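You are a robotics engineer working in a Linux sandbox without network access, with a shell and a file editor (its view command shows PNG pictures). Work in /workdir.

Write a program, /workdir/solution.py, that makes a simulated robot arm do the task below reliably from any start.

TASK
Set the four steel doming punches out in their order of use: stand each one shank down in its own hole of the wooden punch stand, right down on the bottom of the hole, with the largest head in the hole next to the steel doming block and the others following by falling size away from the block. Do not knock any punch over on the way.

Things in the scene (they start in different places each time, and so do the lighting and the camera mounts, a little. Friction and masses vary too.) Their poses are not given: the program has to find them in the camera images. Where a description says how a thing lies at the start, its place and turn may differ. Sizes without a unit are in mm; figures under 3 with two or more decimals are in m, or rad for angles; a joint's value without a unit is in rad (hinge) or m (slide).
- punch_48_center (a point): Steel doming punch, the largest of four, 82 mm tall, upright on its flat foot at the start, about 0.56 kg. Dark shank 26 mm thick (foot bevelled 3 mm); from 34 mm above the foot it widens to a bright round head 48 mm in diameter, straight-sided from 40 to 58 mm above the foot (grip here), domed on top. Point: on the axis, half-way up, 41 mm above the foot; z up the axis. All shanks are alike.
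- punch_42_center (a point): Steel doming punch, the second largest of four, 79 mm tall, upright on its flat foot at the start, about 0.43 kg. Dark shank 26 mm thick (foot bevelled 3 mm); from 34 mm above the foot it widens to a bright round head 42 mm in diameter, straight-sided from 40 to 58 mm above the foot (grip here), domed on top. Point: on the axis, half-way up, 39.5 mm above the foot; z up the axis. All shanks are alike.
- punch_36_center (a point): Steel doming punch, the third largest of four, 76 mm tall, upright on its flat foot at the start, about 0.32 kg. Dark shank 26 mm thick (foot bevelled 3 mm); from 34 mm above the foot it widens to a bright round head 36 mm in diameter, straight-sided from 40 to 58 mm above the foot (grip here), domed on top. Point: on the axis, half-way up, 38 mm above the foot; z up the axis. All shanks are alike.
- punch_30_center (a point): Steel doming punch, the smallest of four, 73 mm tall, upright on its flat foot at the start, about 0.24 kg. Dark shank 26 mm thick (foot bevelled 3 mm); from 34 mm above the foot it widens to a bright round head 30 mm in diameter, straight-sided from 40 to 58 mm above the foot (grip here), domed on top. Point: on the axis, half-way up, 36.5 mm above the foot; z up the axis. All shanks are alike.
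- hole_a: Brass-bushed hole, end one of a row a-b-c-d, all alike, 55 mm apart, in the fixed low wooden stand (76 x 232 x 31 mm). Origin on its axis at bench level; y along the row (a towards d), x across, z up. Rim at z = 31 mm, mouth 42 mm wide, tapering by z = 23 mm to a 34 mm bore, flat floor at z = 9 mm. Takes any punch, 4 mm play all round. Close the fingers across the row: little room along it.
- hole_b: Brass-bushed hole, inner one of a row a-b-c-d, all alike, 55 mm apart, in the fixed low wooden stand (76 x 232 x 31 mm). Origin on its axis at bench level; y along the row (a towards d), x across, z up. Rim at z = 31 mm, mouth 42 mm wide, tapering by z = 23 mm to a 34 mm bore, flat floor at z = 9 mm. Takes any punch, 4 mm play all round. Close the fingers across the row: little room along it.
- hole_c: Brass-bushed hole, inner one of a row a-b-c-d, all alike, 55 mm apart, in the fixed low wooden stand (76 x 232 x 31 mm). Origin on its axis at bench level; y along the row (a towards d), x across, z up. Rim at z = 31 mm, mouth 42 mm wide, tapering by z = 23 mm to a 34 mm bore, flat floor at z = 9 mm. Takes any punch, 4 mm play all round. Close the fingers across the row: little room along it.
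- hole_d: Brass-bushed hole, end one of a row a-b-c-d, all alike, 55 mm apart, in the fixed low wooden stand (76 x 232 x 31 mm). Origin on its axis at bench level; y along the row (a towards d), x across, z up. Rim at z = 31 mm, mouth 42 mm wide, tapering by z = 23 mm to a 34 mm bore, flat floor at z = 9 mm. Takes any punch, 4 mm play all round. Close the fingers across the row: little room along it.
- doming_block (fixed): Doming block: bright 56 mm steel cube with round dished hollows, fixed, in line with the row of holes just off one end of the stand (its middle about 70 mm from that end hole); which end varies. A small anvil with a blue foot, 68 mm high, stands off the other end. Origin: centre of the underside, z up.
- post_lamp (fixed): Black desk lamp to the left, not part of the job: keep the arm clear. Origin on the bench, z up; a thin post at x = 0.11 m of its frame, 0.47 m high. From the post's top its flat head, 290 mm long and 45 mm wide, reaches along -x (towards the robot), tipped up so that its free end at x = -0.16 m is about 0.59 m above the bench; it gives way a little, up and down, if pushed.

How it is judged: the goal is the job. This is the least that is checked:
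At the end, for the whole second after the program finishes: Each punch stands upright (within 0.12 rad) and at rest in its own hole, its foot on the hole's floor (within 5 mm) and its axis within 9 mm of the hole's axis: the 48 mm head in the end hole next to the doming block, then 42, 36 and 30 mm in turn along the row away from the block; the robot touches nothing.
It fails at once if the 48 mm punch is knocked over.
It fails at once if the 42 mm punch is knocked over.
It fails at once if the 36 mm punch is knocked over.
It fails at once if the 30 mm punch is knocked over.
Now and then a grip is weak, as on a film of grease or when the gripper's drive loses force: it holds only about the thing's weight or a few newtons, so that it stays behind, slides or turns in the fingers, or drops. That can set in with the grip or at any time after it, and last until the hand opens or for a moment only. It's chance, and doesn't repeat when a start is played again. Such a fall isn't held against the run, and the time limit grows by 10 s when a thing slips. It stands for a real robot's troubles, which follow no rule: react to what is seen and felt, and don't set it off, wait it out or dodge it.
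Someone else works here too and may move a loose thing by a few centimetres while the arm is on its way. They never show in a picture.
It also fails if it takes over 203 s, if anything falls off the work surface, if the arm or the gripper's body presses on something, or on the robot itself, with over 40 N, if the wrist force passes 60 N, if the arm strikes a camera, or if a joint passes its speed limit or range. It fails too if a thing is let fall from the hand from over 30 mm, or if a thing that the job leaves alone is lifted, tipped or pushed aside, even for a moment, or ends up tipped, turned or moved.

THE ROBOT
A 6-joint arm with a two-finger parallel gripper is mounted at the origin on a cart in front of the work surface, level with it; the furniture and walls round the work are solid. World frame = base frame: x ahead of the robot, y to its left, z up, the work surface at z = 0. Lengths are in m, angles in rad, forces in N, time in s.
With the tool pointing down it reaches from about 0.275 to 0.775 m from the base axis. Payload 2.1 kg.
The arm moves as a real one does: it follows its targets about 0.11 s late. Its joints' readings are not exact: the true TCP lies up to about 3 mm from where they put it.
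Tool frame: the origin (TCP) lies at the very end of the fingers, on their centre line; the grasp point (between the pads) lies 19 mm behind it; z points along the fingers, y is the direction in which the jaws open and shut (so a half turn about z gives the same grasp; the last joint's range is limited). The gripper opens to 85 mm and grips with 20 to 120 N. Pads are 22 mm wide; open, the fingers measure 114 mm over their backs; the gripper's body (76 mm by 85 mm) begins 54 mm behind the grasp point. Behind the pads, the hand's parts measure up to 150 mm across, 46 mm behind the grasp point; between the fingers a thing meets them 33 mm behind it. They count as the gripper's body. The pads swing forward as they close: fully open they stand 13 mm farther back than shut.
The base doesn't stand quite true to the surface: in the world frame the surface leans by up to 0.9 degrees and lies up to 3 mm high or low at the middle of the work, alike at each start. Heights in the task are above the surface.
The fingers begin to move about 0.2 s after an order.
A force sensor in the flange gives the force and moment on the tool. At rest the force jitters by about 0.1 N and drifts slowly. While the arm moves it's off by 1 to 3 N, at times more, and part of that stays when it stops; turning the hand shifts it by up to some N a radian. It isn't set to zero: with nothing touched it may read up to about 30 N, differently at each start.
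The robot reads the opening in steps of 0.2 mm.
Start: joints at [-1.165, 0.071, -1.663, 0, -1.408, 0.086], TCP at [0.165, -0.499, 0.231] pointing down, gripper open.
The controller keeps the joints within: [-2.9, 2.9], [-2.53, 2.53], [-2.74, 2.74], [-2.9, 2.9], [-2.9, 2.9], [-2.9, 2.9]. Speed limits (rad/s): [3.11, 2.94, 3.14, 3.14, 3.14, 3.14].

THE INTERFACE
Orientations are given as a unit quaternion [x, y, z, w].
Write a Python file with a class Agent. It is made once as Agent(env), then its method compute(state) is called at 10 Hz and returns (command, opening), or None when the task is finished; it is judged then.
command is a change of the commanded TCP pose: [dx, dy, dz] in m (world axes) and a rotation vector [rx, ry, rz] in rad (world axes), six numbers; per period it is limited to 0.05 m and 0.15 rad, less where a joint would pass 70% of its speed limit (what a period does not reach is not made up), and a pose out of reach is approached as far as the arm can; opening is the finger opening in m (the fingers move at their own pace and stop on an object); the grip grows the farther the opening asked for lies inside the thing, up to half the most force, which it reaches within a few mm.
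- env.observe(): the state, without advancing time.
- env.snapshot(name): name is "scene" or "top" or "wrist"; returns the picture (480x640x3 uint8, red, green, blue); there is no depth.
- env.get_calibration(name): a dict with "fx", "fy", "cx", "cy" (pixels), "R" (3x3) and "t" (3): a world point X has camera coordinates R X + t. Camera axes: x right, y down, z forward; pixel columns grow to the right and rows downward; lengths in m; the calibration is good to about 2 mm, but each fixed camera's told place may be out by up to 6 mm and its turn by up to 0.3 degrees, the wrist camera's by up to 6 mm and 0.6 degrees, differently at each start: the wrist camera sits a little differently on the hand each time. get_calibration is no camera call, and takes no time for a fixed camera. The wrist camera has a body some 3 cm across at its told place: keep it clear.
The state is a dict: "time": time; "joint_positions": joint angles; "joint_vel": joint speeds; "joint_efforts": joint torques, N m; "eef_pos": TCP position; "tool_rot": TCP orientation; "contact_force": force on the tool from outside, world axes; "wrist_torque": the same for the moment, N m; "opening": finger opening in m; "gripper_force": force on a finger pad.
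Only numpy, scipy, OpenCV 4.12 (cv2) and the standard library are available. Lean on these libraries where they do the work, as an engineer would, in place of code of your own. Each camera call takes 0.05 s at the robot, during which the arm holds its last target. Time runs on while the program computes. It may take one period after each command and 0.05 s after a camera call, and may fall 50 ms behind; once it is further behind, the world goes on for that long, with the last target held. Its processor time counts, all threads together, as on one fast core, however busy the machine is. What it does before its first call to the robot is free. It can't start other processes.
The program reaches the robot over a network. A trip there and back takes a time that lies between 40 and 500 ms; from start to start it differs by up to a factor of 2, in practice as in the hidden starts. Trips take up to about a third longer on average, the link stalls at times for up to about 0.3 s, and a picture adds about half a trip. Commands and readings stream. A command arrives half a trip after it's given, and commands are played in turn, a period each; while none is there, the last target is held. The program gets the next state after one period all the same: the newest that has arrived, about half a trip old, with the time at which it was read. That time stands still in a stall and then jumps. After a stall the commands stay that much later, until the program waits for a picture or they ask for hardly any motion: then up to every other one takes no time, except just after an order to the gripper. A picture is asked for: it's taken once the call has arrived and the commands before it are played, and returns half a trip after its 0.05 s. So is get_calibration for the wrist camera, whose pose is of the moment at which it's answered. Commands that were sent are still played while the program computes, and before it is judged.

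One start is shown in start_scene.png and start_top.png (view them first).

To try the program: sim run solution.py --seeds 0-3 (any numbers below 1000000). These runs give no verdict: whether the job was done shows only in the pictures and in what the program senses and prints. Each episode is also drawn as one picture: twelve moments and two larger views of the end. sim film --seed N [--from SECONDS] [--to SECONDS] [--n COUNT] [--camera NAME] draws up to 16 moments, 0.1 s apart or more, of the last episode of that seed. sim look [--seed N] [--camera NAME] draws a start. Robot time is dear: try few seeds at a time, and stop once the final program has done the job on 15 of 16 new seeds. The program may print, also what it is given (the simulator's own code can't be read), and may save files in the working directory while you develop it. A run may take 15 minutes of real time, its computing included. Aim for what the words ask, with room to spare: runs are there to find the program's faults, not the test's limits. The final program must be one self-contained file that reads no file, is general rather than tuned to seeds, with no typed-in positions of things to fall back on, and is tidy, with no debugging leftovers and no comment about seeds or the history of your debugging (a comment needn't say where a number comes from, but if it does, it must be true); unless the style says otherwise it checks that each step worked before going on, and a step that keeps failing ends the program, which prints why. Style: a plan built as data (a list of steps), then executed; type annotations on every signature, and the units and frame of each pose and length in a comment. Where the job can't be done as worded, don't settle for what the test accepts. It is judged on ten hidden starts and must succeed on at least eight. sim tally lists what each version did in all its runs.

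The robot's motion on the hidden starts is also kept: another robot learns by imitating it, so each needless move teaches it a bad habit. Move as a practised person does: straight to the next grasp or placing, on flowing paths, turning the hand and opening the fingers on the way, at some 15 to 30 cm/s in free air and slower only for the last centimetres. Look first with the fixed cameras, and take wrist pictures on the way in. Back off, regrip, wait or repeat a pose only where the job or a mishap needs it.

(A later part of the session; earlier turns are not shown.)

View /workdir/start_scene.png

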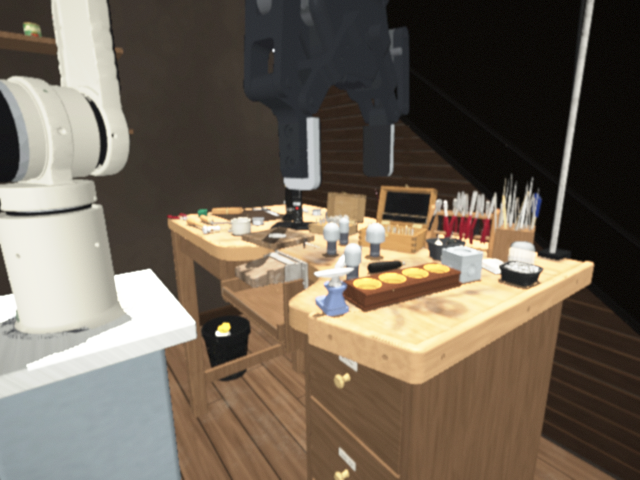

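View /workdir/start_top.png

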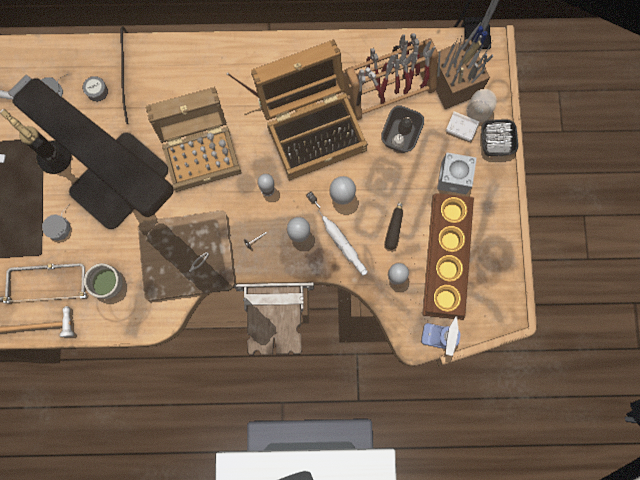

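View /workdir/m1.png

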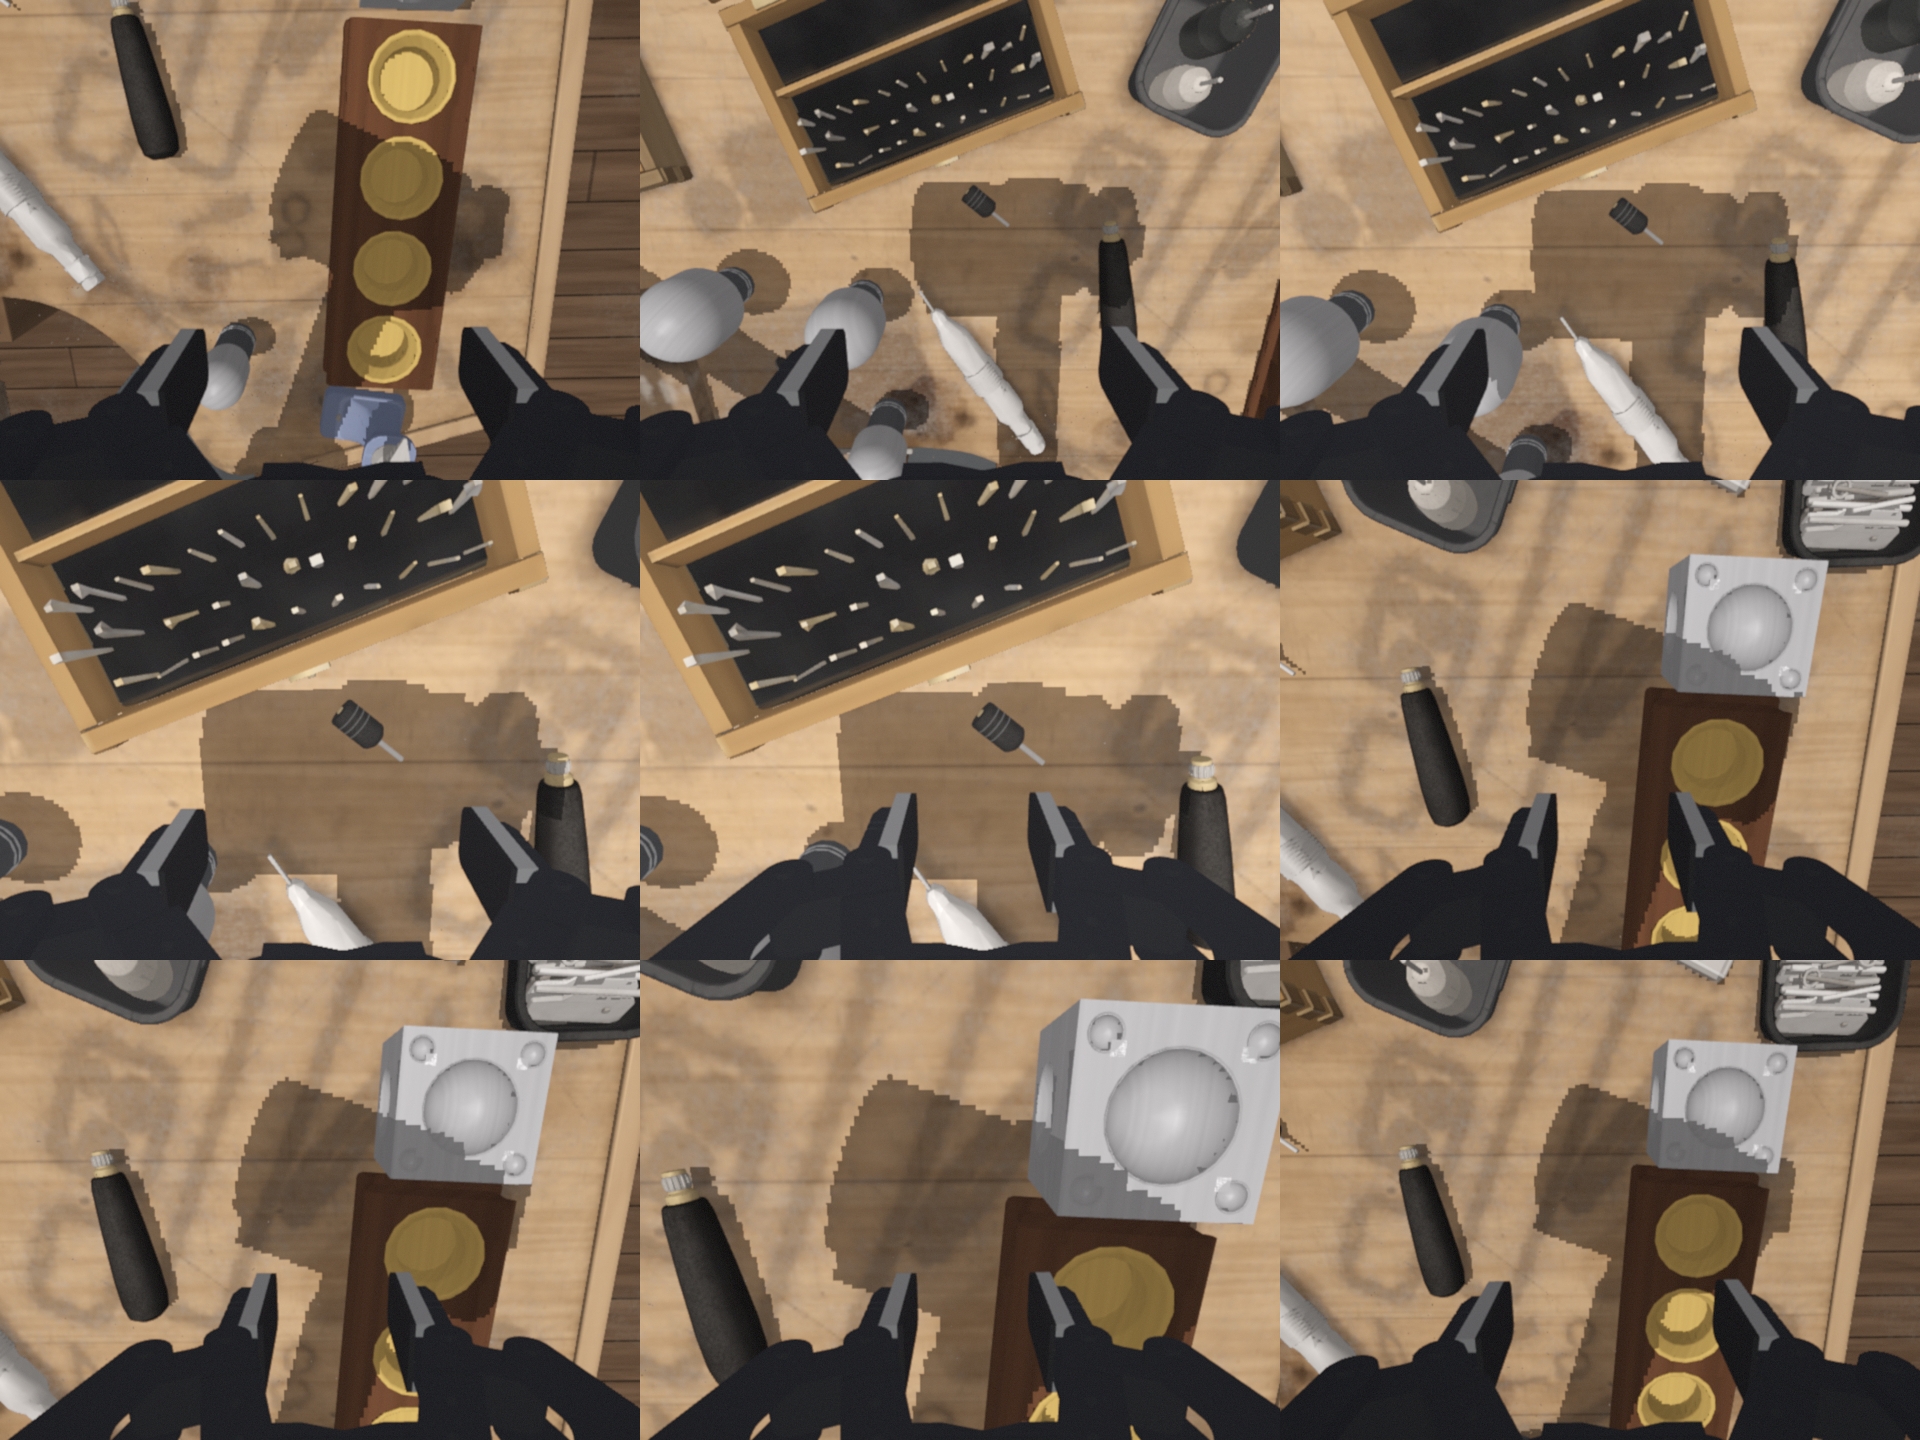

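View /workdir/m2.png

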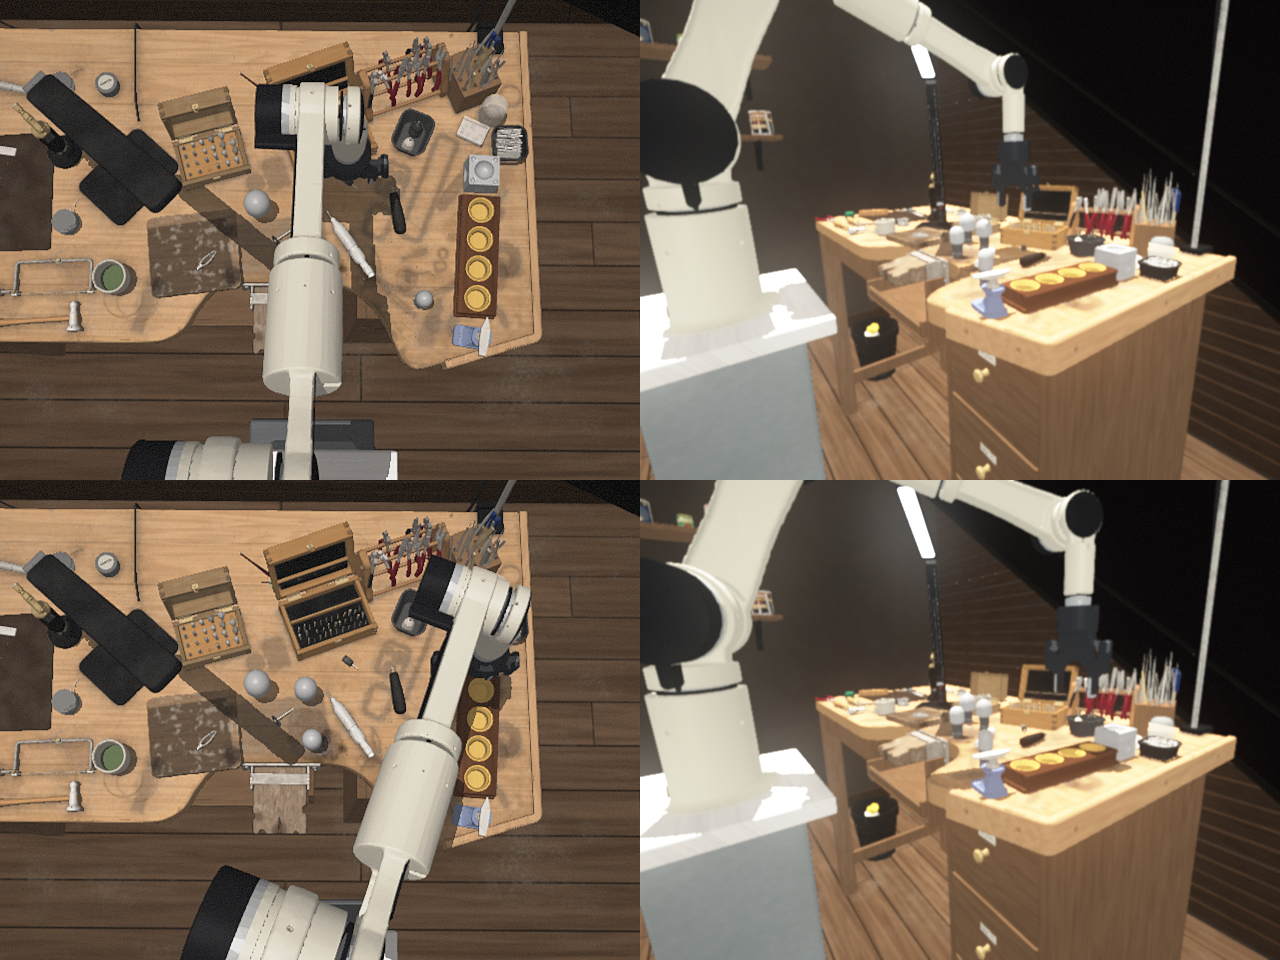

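```bash
cd /workdir; cat > part1.py <<'E'
"""Stand four doming punches in their stand, by falling size away from the doming block.

The top camera gives the layout; the wrist camera, calibrated on the hand's own finger
pads, measures each punch and hole on the way in; the force sensor finds the hole's floor.

Units are m, rad, N and s, and px (column, row) in pictures. Frames:
  world: the robot's base; x ahead, y left, z up, the bench near z = 0.
  tool:  origin at the TCP; z along the fingers, y along the jaws' travel.
  punch: origin in the middle of the foot; z up the axis.
"""
from __future__ import annotations

from dataclasses import dataclass
from typing import Any, Callable, Iterator, Optional, Sequence

import cv2
import numpy as np
from scipy import ndimage
from scipy.optimize import least_squares
from scipy.spatial.transform import Rotation, Slerp

cv2.setNumThreads(1)

Array = np.ndarray
Command = tuple[Array, float]  # change of the TCP pose (m, rad; world axes), opening (m)
Motion = Iterator[Command]

UP = np.array([0.0, 0.0, 1.0])

# The things, in m: heights in the punch frame for a punch, else above the bench.
HEAD_DIAMETERS = (0.048, 0.042, 0.036, 0.030)
SHANK_RADIUS = 0.013
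FOOT_BEVEL = 0.003
NECK_Z = 0.034
BAND_Z = 0.040  # the head's straight side begins here
DOME_Z = 0.058  # and ends here, at the centre of the dome
HOLE_PITCH = 0.055
MOUTH_RADIUS = 0.021
RIM_Z = 0.031
FLOOR_Z = 0.009
BLOCK_OFFSET = 0.070  # from an end hole to the block or the anvil
ANVIL_HEIGHT = 0.068

# The robot, in m.
MAX_OPENING = 0.085
PAD_HALF_WIDTH = 0.011
PAD_SETBACK = 0.013  # of the fully open pads' ends behind the TCP
REACH = (0.275, 0.775)  # from the base axis, tool pointing down

# Pixel classes. Warmth is (red - blue) / (red + green + blue), which shadows hardly change.
STEEL_WARMTH = 0.055  # steel lies below, wood and brass above
BLACK_LEVEL = 55.0  # grey level (0-255) below which a pixel is as black as the hand


class StepFailed(Exception):
    """A step's own check found that it did not work."""


# ---------------------------------------------------------------- geometry

@dataclass(frozen=True)
class Pose:
    """A frame within a parent frame: origin in m, and orientation."""
    pos: Array
    rot: Rotation

    def apply(self, points: Array) -> Array:
        """Points in this frame (m) -> the parent frame (m)."""
        return self.rot.apply(points) + self.pos

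    def inv(self) -> Pose:
        return Pose(-self.rot.inv().apply(self.pos), self.rot.inv())

    def __mul__(self, child: Pose) -> Pose:
        return Pose(self.apply(child.pos), self.rot * child.rot)

    def shifted(self, offset: Array) -> Pose:
        """Moved by offset (m, parent axes)."""
        return Pose(self.pos + offset, self.rot)

    def at_height(self, z: float) -> Pose:
        """Moved straight up or down to z (m, parent frame)."""
        return self.shifted((z - self.pos[2]) * UP)


@dataclass(frozen=True)
class Stand:
    """The row of holes; hole 0 is next to the doming block."""
    centre: Array  # m, world: middle of the row at bench level
    heading: float  # rad about world z: direction from hole 0 to hole 3

    def along(self, distance: float) -> Array:
        """Point at bench level (m, world), distance (m) along the row from its middle."""
        return self.centre + distance * direction(self.heading)

    def hole(self, index: int) -> Array:
        """A hole's axis at bench level (m, world)."""
        return self.along((index - 1.5) * HOLE_PITCH)

    def ends(self) -> list[Array]:
        """Places of the block and of the anvil at bench level (m, world)."""
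        return [self.along(side * (1.5 * HOLE_PITCH + BLOCK_OFFSET)) for side in (-1, 1)]


def direction(angle: float) -> Array:
    """Level unit vector at angle (rad) from x."""
    return np.array([np.cos(angle), np.sin(angle), 0.0])


def level_distance(a: Array, b: Array) -> Array:
    """Distance (m) between points (m, world) as seen from above."""
    return np.linalg.norm((a - b)[..., :2], axis=-1)


def ring(radius: float, z: float, count: int = 48) -> Array:
    """Points (m) on a circle of radius (m) about the z axis at height z (m)."""
    angles = np.linspace(0.0, 2 * np.pi, count, endpoint=False)
    return np.column_stack([radius * np.cos(angles), radius * np.sin(angles), np.full(count, z)])


def punch_parts(diameter: float) -> tuple[Array, Array]:
    """Surface points (m, punch frame) of the head of this diameter (m) and of the shank."""
    radius = diameter / 2
    dome = [ring(radius * np.cos(a), DOME_Z + radius * np.sin(a)) for a in np.linspace(0, 1.5, 14)]
    neck = ring(SHANK_RADIUS, NECK_Z)
    foot = [ring(SHANK_RADIUS, FOOT_BEVEL), ring(SHANK_RADIUS - FOOT_BEVEL, 0.0)]
    return np.vstack([neck, ring(radius, BAND_Z), *dome]), np.vstack([neck, *foot])


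# ---------------------------------------------------------------- vision

@dataclass(frozen=True)
class Camera:
    """A pinhole camera."""
    focal: Array  # px
    centre: Array  # px
    pose: Pose  # of the camera in the frame in which it is used: world, or tool

    @staticmethod
    def from_calibration(told: dict[str, Any]) -> Camera:
        """The camera in the world frame."""
        pose = Pose(np.array(told["t"], float), Rotation.from_matrix(np.array(told["R"]))).inv()
        return Camera(np.array([told["fx"], told["fy"]]), np.array([told["cx"], told["cy"]]), pose)

    def placed(self, pose: Pose) -> Camera:
        return Camera(self.focal, self.centre, pose)

    def project(self, points: Array) -> Array:
        """Points (m, the camera's parent frame) -> px."""
        local = (points - self.pose.pos) @ self.pose.rot.as_matrix()
        return local[..., :2] / local[..., 2:] * self.focal + self.centre

    def on_level(self, pixel: Array, z: float) -> Array:
        """The point (m, world) at height z (m) that is seen at pixel (px)."""
        ray = self.pose.rot.apply(np.append((pixel - self.centre) / self.focal, 1.0))
        return self.pose.pos + ray * (z - self.pose.pos[2]) / ray[2]

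    def scale(self, point: Array) -> float:
        """Px per m at a point (m, the camera's parent frame)."""
        return float(self.focal[0] / self.pose.inv().apply(point)[2])


def sample(image: Array, pixels: Array) -> Array:
    """The image's values at an (n, m, 2) array of px; zero outside it."""
    return cv2.remap(image, pixels.astype(np.float32), None, cv2.INTER_LINEAR)


def warmth(rgb: Array) -> Array:
    return (rgb[..., 0] - rgb[..., 2]) / (rgb.sum(axis=-1) + 10.0)


def is_warm(rgb: Array) -> Array:
    return warmth(rgb) >= STEEL_WARMTH


def is_neutral(rgb: Array) -> Array:
    return ~is_warm(rgb)


def is_black(rgb: Array) -> Array:
    return is_neutral(rgb) & (rgb.mean(axis=-1) < BLACK_LEVEL)


def is_steel(rgb: Array) -> Array:
    return is_neutral(rgb) & (rgb.mean(axis=-1) >= BLACK_LEVEL)


def is_brass(rgb: Array) -> Array:
    red, green, blue = np.moveaxis(rgb, -1, 0)
    return (green - blue > 0.28 * green + 4.0) & (green - blue > 1.5 * (red - green))


def is_blue(rgb: Array) -> Array:
    return warmth(rgb) < -0.07


@dataclass(frozen=True)
class Outline:
    """Points on a model's silhouette."""
    points: Array  # m, the model's own frame
    normals: Array  # outward unit vectors in the picture


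def convex_outline(points: Array, pixels: Array, count: int) -> Outline:
    """Evenly spaced silhouette of a convex body, from its points (m) and their images (px)."""
    hull = cv2.convexHull(pixels.astype(np.float32), returnPoints=False).ravel()
    hull = np.append(hull, hull[0])
    sides = np.diff(pixels[hull], axis=0)
    lengths = np.linalg.norm(sides, axis=1)
    run = np.append(0.0, np.cumsum(lengths))
    stations = (np.arange(count) + 0.5) / count * run[-1]
    side = np.searchsorted(run, stations) - 1
    spaced = np.column_stack([np.interp(stations, run, axis) for axis in points[hull].T])
    return Outline(spaced, sides[side, ::-1] * [1, -1] / lengths[side, None])


def find_edges(image: Array, pixels: Array, normals: Array, span: float,
               inside: Callable[[Array], Array],
               outside: Callable[[Array], Array]) -> tuple[Array, Array]:
    """Search span (px) either way along the normals for a change from inside to outside.

    Returns the edges (px) and a mask of those that were found.
    """
    pitch, guard = 0.5, 4  # px between samples; samples either side that must agree
    steps = np.arange(-span - guard * pitch, span + (guard + 0.5) * pitch, pitch)
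    strips = sample(image, pixels[:, None] + steps[:, None] * normals[:, None])
    crossing = inside(strips[:, :-2 * guard]) & outside(strips[:, 2 * guard:])
    crossing &= strips.any(axis=2).all(axis=1)[:, None]
    slope = np.linalg.norm(ndimage.gaussian_filter1d(strips, 1.2, axis=1, order=1), axis=2)
    nearness = 1.0 / (1.0 + (steps[guard:-guard] / span) ** 2)
    best = np.argmax(crossing * nearness * slope[:, guard:-guard], axis=1) + guard
    before, peak, after = (slope[np.arange(len(best)), best + k] for k in (-1, 0, 1))
    fraction = np.clip((after - before) / np.maximum(4 * peak - 2 * (before + after), 1e-6), -1, 1)
    return pixels + (steps[best] + pitch * fraction)[:, None] * normals, crossing.any(axis=1)


def fit_edges(project: Callable[[Array], Array], edges: Array, normals: Array,
              start: Array, spread: Array) -> tuple[Array, Array]:
    """Robustly fit parameters, expected within spread of zero, so that project hits the edges.

    Returns the parameters and each edge's remaining miss (px).
    """
    def residuals(scaled: Array) -> Array:
        misses = np.sum((project(scaled * spread) - edges) * normals, axis=1)
        return np.append(misses / np.sqrt(1.0 + np.abs(misses) ** 1.5), 0.5 * scaled)

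    found = least_squares(residuals, start / spread, method="lm", ftol=1e-4, xtol=1e-4).x * spread
    return found, np.abs(np.sum((project(found) - edges) * normals, axis=1))


def fit_punch(image: Array, camera: Camera, diameter: float, pose_of: Callable[[Array], Pose],
              spread: Array, spans: Sequence[float]) -> tuple[Pose, float]:
    """Fit a punch's silhouette; pose_of maps parameters to its pose in the camera's parent frame.

    Spans (px) are the search widths of successive rounds. Returns the pose and the share of
    the head's outline that lies on an edge in the picture.
    """
    head, shank = punch_parts(diameter)
    values, head_count = np.zeros(len(spread)), 60
    for span in spans:
        pose = pose_of(values)
        head_pixels = camera.project(pose.apply(head))
        cover = cv2.convexHull(head_pixels.astype(np.float32))
        matches = []
        for part, count, inside in ((head, head_count, is_steel), (shank, 30, is_neutral)):
            outline = convex_outline(part, camera.project(pose.apply(part)), count)
            pixels = camera.project(pose.apply(outline.points))
            edges, found = find_edges(image, pixels, outline.normals, span, inside, is_warm)
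            if part is shank:
                found &= [cv2.pointPolygonTest(cover, tuple(p), True) < -1.0 for p in pixels]
            matches.append((outline.points[found], edges[found], outline.normals[found]))
        points, edges, normals = (np.vstack(column) for column in zip(*matches))
        if len(points) < 10:
            return pose, 0.0
        values, misses = fit_edges(lambda v: camera.project(pose_of(v).apply(points)),
                                   edges, normals, values, spread)
    head_misses = misses[:len(matches[0][0])]
    return pose_of(values), float(np.exp(-head_misses ** 2).sum() / head_count)


def head_candidates(image: Array, camera: Camera, z: float) -> list[tuple[Array, float]]:
    """Round steel patches, as (centre in m, world; diameter in m) if they are at height z (m)."""
    steel = cv2.medianBlur(is_steel(image).astype(np.uint8), 3)
    depth = cv2.distanceTransform(steel, cv2.DIST_L2, cv2.DIST_MASK_PRECISE)
    least = 0.3 * min(HEAD_DIAMETERS) * camera.scale(camera.on_level(camera.centre, z))  # px
    window = np.ones((2 * int(least) + 1,) * 2, np.uint8)
    peaks = (depth >= cv2.dilate(depth, window)) & (depth > least)
    patches = []
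    for pixel in cv2.connectedComponentsWithStats(cv2.dilate(peaks.astype(np.uint8), window))[3][1:]:
        centre = camera.on_level(pixel, z)
        patches.append((centre, 2 * depth[round(pixel[1]), round(pixel[0])] / camera.scale(centre)))
    return patches


def fit_stand(image: Array, camera: Camera, guess: Stand, holes: Sequence[int],
              spread: Array, spans: Sequence[float]) -> tuple[Stand, float]:
    """Fit the brass rims of the given holes; spread is for x, y, z (m, world) and heading (rad).

    Returns the stand and how many rims' worth of outline lie on an edge in the picture.
    """
    count = 40
    spokes = ring(1.0, 0.0, count)

    def stand_of(values: Array) -> Stand:
        return Stand(guess.centre + values[:3], guess.heading + values[3])

    def rims(values: Array, radius: float) -> Array:
        centres = [stand_of(values).hole(index) + RIM_Z * UP for index in holes]
        return camera.project(np.vstack([centre + radius * spokes for centre in centres]))

    values = np.zeros(4)
    for span in spans:
        pixels = rims(values, BUSH_RADIUS)
        normals = rims(values, 1.1 * BUSH_RADIUS) - pixels
        normals /= np.linalg.norm(normals, axis=1, keepdims=True)
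        edges, found = find_edges(image, pixels, normals, span, is_brass,
                                  lambda rgb: is_warm(rgb) & ~is_brass(rgb))
        if found.sum() < 8:
            return guess, 0.0
        values, misses = fit_edges(lambda v: rims(v, BUSH_RADIUS)[found], edges[found],
                                   normals[found], values, spread)
    return stand_of(values), float(np.sum(misses < 1.5) / count)


def find_stand(image: Array, camera: Camera) -> Stand:
    """Find the row of four brass holes from above, and the end at which the block is."""
    brass = ndimage.binary_fill_holes(is_brass(image)).astype(np.uint8)
    brass = cv2.erode(brass, cv2.getStructuringElement(cv2.MORPH_ELLIPSE, (9, 9)))
    spots = np.array([camera.on_level(pixel, RIM_Z)
                      for pixel in cv2.connectedComponentsWithStats(brass)[3][1:]])
    rows = [Stand((a + b) / 2 - RIM_Z * UP, float(np.arctan2(b[1] - a[1], b[0] - a[0])))
            for i, a in enumerate(spots) for b in spots[:i]
            if abs(level_distance(a, b) - 3 * HOLE_PITCH) < 0.015]
    fits = [fit_stand(image, camera, row, range(4), np.array([0.01, 0.01, 1e-4, 0.1]), (4, 2))
            for row in rows]
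    stand, seen = max(fits, key=lambda fit: fit[1], default=(None, 0.0))
    if seen < 2.4:
        raise StepFailed("no row of four brass holes is in view")

    def block_likeness(place: Array) -> float:
        """Share of plain steel less the share of blue round a place (m, world)."""
        disc = np.array([place + ring(radius, 0.035) for radius in np.linspace(0.008, 0.03, 8)])
        rgb = sample(image, camera.project(disc))
        return float(is_steel(rgb).mean() - 3.0 * is_blue(rgb).mean())

    first, last = (block_likeness(place) for place in stand.ends())
    if abs(first - last) < 0.15:
        raise StepFailed("the doming block cannot be told from the anvil")
    return stand if first > last else Stand(stand.centre, stand.heading + np.pi)


def calibrate_on_pads(image: Array, told: Camera, opening: float) -> Camera:
    """Shift the wrist camera (tool frame) so that the open pads (opening in m) are where seen."""
    x, y, z = PAD_HALF_WIDTH, opening / 2, -PAD_SETBACK
    # Edges of one pad (m, tool frame): its end on the camera's side, then two of its inner face.
    lines = [((x, y + 0.001, z), (x, y + 0.006, z)),
             ((x - 0.003, y, z), (-x + 0.003, y, z)),
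             ((-x, y, z - 0.004), (-x, y, z - 0.02))]
    points, normals = [], []
    for mirror in ([1, 1, 1], [1, -1, 1]):
        middle = told.project(np.array([0.0, y + 0.003, z - 0.012]) * mirror)
        for start, end in lines:
            line = np.linspace(start, end, 10) * mirror
            a, b = told.project(line[[0, -1]])
            normal = (b - a)[::-1] * [1, -1] / np.linalg.norm(b - a)
            points.extend(line)
            normals.extend([normal * np.sign(normal @ (a - middle))] * len(line))
    points, normals = np.array(points), np.array(normals)

    def contrast(shift: Array) -> float:
        """How well the edges part hand from background with the camera shifted (m, tool axes)."""
        pixels = told.project(points - shift)
        rgb = sample(image, pixels[:, None] + np.array([[-3.0], [3.0]]) * normals[:, None])
        return float(np.sum(is_neutral(rgb[:, 0]) & is_warm(rgb[:, 1])))

    grid = np.linspace(-0.006, 0.006, 9)
    shift = max((np.array([dx, dy, dz]) for dx in grid for dy in grid for dz in grid[1::3]),
                key=contrast)
    for span in (5, 2):
        edges, found = find_edges(image, told.project(points - shift), normals, span,
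                                  is_neutral, lambda rgb: ~is_black(rgb))
        shift, misses = fit_edges(lambda v: told.project(points[found] - v), edges[found],
                                  normals[found], shift, np.full(3, 0.006))
    if np.sum(misses < 1.5) < 0.6 * len(points):
        raise StepFailed("the finger pads cannot be made out in the wrist picture")
    return told.placed(told.pose.shifted(shift))
E
sed -i 's/^MOUTH_RADIUS = 0.021/BUSH_RADIUS = 0.023  # outer edge of the brass round a hole/' part1.py
for s in 2 3 4 5 6 7 8 9 10 11 12 13; do sim look --seed $s --camera wrist; done >/dev/null
cat > t1.py <<'E'
from part1 import *
import part1,pickle,time
np.set_printoptions(precision=2,suppress=True,linewidth=200)
p0=pickle.load(open('d/p0_207240.pkl','rb'))
def tcp(s): return Pose(s['eef_pos'],Rotation.from_quat(s['tool_rot']))
w=Camera.from_calibration(p0['wrist'][1]); told=w.placed(tcp(p0['st']).inv()*w.pose); print(told.pose.pos*1e3)
top=Camera.from_calibration(p0['top'][1])
if __name__=='__main__':
  log,pics=pickle.load(open('d/p1.pkl','rb'))
  ims=[p0['wrist'][0]]+[p[1] for p in pics[:4]]+[cv2.imread(f'pics/look_{i}.png')[:,:,::-1] for i in [4]+list(range(15,27))]
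  for im in ims:
    t=time.time()
    try: c=calibrate_on_pads(im.astype(np.float32),told,0.0851); print((c.pose.pos-told.pose.pos)*1e3,time.time()-t)
    except StepFailed as e: print(e)
  im=p0['top'][0].astype(np.float32); st=find_stand(im,top); print(st)
  for c,d in head_candidates(im,top,DOME_Z):
    print(c*1e3,round(d*1e3,1),[round(fit_punch(im,top,D,lambda v:Pose(c+[v[0],v[1],-DOME_Z],Rotation.identity()),np.full(2,.01),(3,2))[1],2) for D in HEAD_DIAMETERS])
  cal=calibrate_on_pads(pics[0][1].astype(np.float32),told,0.0851)
  for R in (.022,.0225,.023,.0235):
   part1.BUSH_RADIUS=R
   for i in (0,8,9,10,11):
    n,im,o,p=pics[i]; cam=cal.placed(tcp(o)*cal.pose)
    s,q=fit_stand(im.astype(np.float32),cam,st,range(4),np.array([.01,.01,.01,.05]),(16,6,3)); print(R,s.centre*1e3,s.heading,q)
  for i in (0,1,2,3):
    n,im,o,p=pics[i]; cam=cal.placed(tcp(o)*cal.pose);im=im.astype(np.float32)
    for c,d in head_candidates(im,cam,DOME_Z):
      t=time.time();F=[fit_punch(im,cam,D,lambda v:Pose(c+v-DOME_Z*UP,Rotation.identity()),np.array([.01,.01,.003]),(12,5,2)) for D in HEAD_DIAMETERS]
      print(i,c*1e3,round(d*1e3,1),[(f[0].pos*1e3,round(f[1],2)) for f in F if f[1]>.2],time.time()-t)
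E
python t1.py
```

```text
[  69.27   -1.59 -142.02]
[ 4.98 -1.26  2.64] 0.01588129997253418
[ 5.4  -1.32  1.93] 0.014828681945800781
[ 4.74 -1.57  2.68] 0.014376163482666016
[ 4.82 -1.66  2.75] 0.013910770416259766
[ 3.49 -1.58  1.56] 0.012954235076904297
[2.64 4.22 5.49] 0.013035058975219727
[ 5.97 -0.31  0.95] 0.01877760887145996
[1.81 0.3  3.26] 0.014641046524047852
[-0.18 -0.21 -1.81] 0.013317108154296875
[-2.63 -1.57 -0.49] 0.01244354248046875
[ 0.28 -1.5   4.86] 0.012764453887939453
the finger pads cannot be made out in the wrist picture
the finger pads cannot be made out in the wrist picture
the finger pads cannot be made out in the wrist picture
[ 5.48  4.2  -2.  ] 0.013535022735595703
[ 7.02 -1.42 -1.2 ] 0.013981819152832031
[0.19 0.93 4.54] 0.014046907424926758
[ 1.71 -3.07  4.55] 0.012217283248901367
Stand(centre=array([ 0.51, -0.31,  0.  ]), heading=np.float64(3.0672161920316174))
[831.05 459.76  58.  ] 18.8 [0.16, 0.44, 0.39, 0.36]
[823.32 381.77  58.  ] 37.1 [0.36, 0.91, 0.73, 0.58]
[ 733.58 -303.24   58.  ] 38.8 [0.27, 0.33, 0.39, 0.18]
[ 707.88 -182.77   58.  ] 28.2 [0.12, 0.13, 0.21, 0.24]
[ 705.92 -367.3    58.  ] 51.9 [0.22, 0.22, 0.16, 0.16]
[691.54 557.49  58.  ] 15.2 [0.0, 0.0, 0.16, 0.21]
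[ 651.01 -315.17   58.  ] 66.2 [0.22, 0.24, 0.0, 0.0]
[592.52  95.61  58.  ] 46.7 [0.87, 0.55, 0.31, 0.28]
[585.43   8.14  58.  ] 40.7 [0.42, 0.88, 0.55, 0.32]
[558.46 442.32  58.  ] 42.2 [0.6, 0.62, 0.39, 0.37]
[535.4 -61.4  58. ] 19.5 [0.16, 0.16, 0.2, 0.21]
[504.48 -82.43  58.  ] 21.0 [0.09, 0.15, 0.19, 0.29]
[491.41  -5.03  58.  ] 35.6 [0.32, 0.37, 0.81, 0.49]
[460.96 382.55  58.  ] 21.4 [0.15, 0.2, 0.17, 0.39]
[420.    53.29  58.  ] 17.8 [0.17, 0.24, 0.17, 0.18]
[ 420.84 -204.08   58.  ] 29.4 [0.23, 0.24, 0.53, 0.71]
[370.03 416.08  58.  ] 18.0 [0.0, 0.0, 0.13, 0.24]
[ 352.96 -288.28   58.  ] 38.9 [0.23, 0.21, 0.24, 0.18]
[160.73  51.84  58.  ] 101.0 [0.0, 0.0, 0.0, 0.0]
[154.29 -54.6   58.  ] 112.6 [0.0, 0.0, 0.0, 0.0]
[114.44  97.27  58.  ] 99.8 [0.0, 0.0, 0.0, 0.0]
[114.74 -78.41  58.  ] 117.5 [0.0, 0.0, 0.0, 0.0]
0.022 [ 507.2  -306.79    9.35] 3.0920631478681573 1.475
0.022 [ 509.25 -313.53   19.19] 3.07923086127493 1.0
0.022 [ 508.45 -307.74    9.4 ] 3.047991952950685 0.925
0.022 [ 508.78 -308.18    9.05] 3.052261498501158 0.55
0.022 [ 507.09 -308.61   21.74] 3.0821135712248613 1.25
0.0225 [ 507.01 -307.4     7.89] 3.090899915853737 1.825
0.0225 [ 507.54 -314.85   14.42] 3.0790349629724116 1.075
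0.0225 [ 507.37 -308.84    7.51] 3.0579051650790503 1.05
0.0225 [ 508.   -308.77    8.61] 3.05754880262993 0.6
0.0225 [ 505.93 -309.14   19.34] 3.080865701609367 1.425
0.023 [ 506.78 -307.8     6.39] 3.089904625181784 2.525
0.023 [ 505.66 -316.19    8.79] 3.075908765374946 1.3
0.023 [ 506.32 -309.73    6.08] 3.064959456859113 1.15
0.023 [ 507.18 -309.52    8.09] 3.066734145957797 0.625
0.023 [ 504.73 -309.72   16.89] 3.0803192299711974 1.725
0.0235 [ 506.63 -308.14    4.72] 3.0892277984637464 3.625
0.0235 [ 504.36 -317.13    6.03] 3.0779464823803457 1.6
0.0235 [ 505.09 -310.83    4.02] 3.071601740230017 1.375
0.0235 [ 505.81 -311.13    6.12] 3.07826425899094 0.625
0.0235 [ 503.53 -310.29   14.22] 3.079062826018215 2.4
0 [533.29 -99.83  58.  ] 20.1 [] 0.0061342716217041016
0 [ 510.15 -115.28   58.  ] 19.8 [] 0.0120849609375
0 [ 426.96 -208.37   58.  ] 24.9 [(array([ 415.87, -199.9 ,   -3.75]), 0.25), (array([ 427.72, -206.75,   -2.79]), 0.24)] 0.03958630561828613
0 [ 389.59 -295.51   58.  ] 34.8 [] 0.03821849822998047
1 [ 748.93 -160.97   58.  ] 10.9 [] 0.006325960159301758
1 [ 736.98 -204.17   58.  ] 20.1 [] 0.005678415298461914
1 [ 710.43 -181.78   58.  ] 39.1 [(array([ 705.7 , -184.53,    0.18]), 0.22)] 0.03800511360168457
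1 [594.42   3.17  58.  ] 27.6 [(array([584.4 ,  10.05,  -0.41]), 0.24)] 0.049082279205322266
1 [589.45 104.23  58.  ] 49.2 [(array([591.18, 100.33,   2.34]), 0.65), (array([602.76,  82.92,  27.21]), 0.54), (array([587.64,  95.03,   7.17]), 0.2)] 0.03636431694030762
1 [553.62 -68.76  58.  ] 19.8 [] 0.035080909729003906
1 [496.39  -3.31  58.  ] 34.6 [(array([487.54,  -1.1 ,   2.31]), 0.26)] 0.03822159767150879
2 [ 711.69 -163.14   58.  ] 29.6 [] 0.020755290985107422
2 [589.86  93.56  58.  ] 47.0 [(array([587.76,  96.69,  -3.34]), 0.42), (array([593.8 ,  85.64,   9.42]), 0.29), (array([592.28,  82.71,  10.84]), 0.25)] 0.030818462371826172
3 [ 714.21 -160.57   58.  ] 33.0 [] 0.03184819221496582
3 [ 708.16 -180.45   58.  ] 37.4 [] 0.02376079559326172
3 [588.75  93.9   58.  ] 47.1 [(array([587.19,  97.07,   0.2 ]), 0.37), (array([591.15,  88.25,   9.42]), 0.27), (array([588.93,  86.09,   9.63]), 0.23)] 0.03711199760437012
```

```bash
cd /workdir; cat > viz.py <<'E'
import cv2,numpy as np
last={}
def hook(m):
    f=m.fit_edges
    def g(project,edges,normals,start,spread):
        v,mi=f(project,edges,normals,start,spread); last['e']=edges; last['p']=project(v); last['n']=normals; return v,mi
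    m.fit_edges=g
def draw(im,k=3):
    o=cv2.resize(np.ascontiguousarray(im[:,:,::-1]).astype(np.uint8),None,fx=k,fy=k,interpolation=cv2.INTER_CUBIC)
    for a,c in ((last['e'],(0,255,0)),(last['p'],(0,0,255))):
        for p in a: cv2.circle(o,tuple(np.round((p+.5)*k-.5).astype(int)),2 if k>2 else 1,c,-1)
    return o
E
cat > t2.py <<'E'
from t1 import *
import viz; viz.hook(part1)
log,pics=pickle.load(open('d/p1.pkl','rb'))
O=[]
for im in [pics[0][1]]+[cv2.imread(f'pics/look_{i}.png')[:,:,::-1] for i in (20,21,22)]:
    try: calibrate_on_pads(im.astype(np.float32),told,0.0851)
    except StepFailed: pass
    O.append(viz.draw(im)[3*295:3*400]); print(im[370,165],im[365,480],im[440,100])
cal=calibrate_on_pads(pics[0][1].astype(np.float32),told,0.0851)
st=find_stand(p0['top'][0].astype(np.float32),top);part1.BUSH_RADIUS=.024
Q=[]
for i in (0,8,11):
    n,im,o,p=pics[i]; cam=cal.placed(tcp(o)*cal.pose)
    s,q=fit_stand(im.astype(np.float32),cam,st,range(4),np.array([.01,.01,.01,.05]),(16,6,3)); print(s.centre*1e3,s.heading,q, o['eef_pos']*1e3,tcp(o).rot.as_euler('xyz',degrees=True))
    Q.append(viz.draw(im)[100:1300,880:1520])
cv2.imwrite('m1.png',np.vstack(O));cv2.imwrite('m2.png',np.hstack(Q))
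E
python t2.py
```

View /workdir/m1.png

View /workdir/m2.png

```text
[  69.27   -1.59 -142.02]
[97 97 99] [27 26 27] [22 25 30]
[31 28 32] [31 30 29] [36 35 40]
[28 24 28] [34 32 31] [35 36 39]
[52 42 41] [46 44 40] [50 50 55]
[ 506.54 -308.42    3.02] 3.0884582231612505 4.0 [ 488.95 -268.27  140.48] [179.98  -0.04  -0.04]
[ 503.23 -318.05    3.95] 3.0831776834461113 1.625 [ 589.28 -267.6   100.23] [179.99  -0.02   0.04]
[ 502.47 -310.83   12.06] 3.079098428608863 2.5 [ 588.98 -267.85  119.94] [-180.    0.    0.]
```

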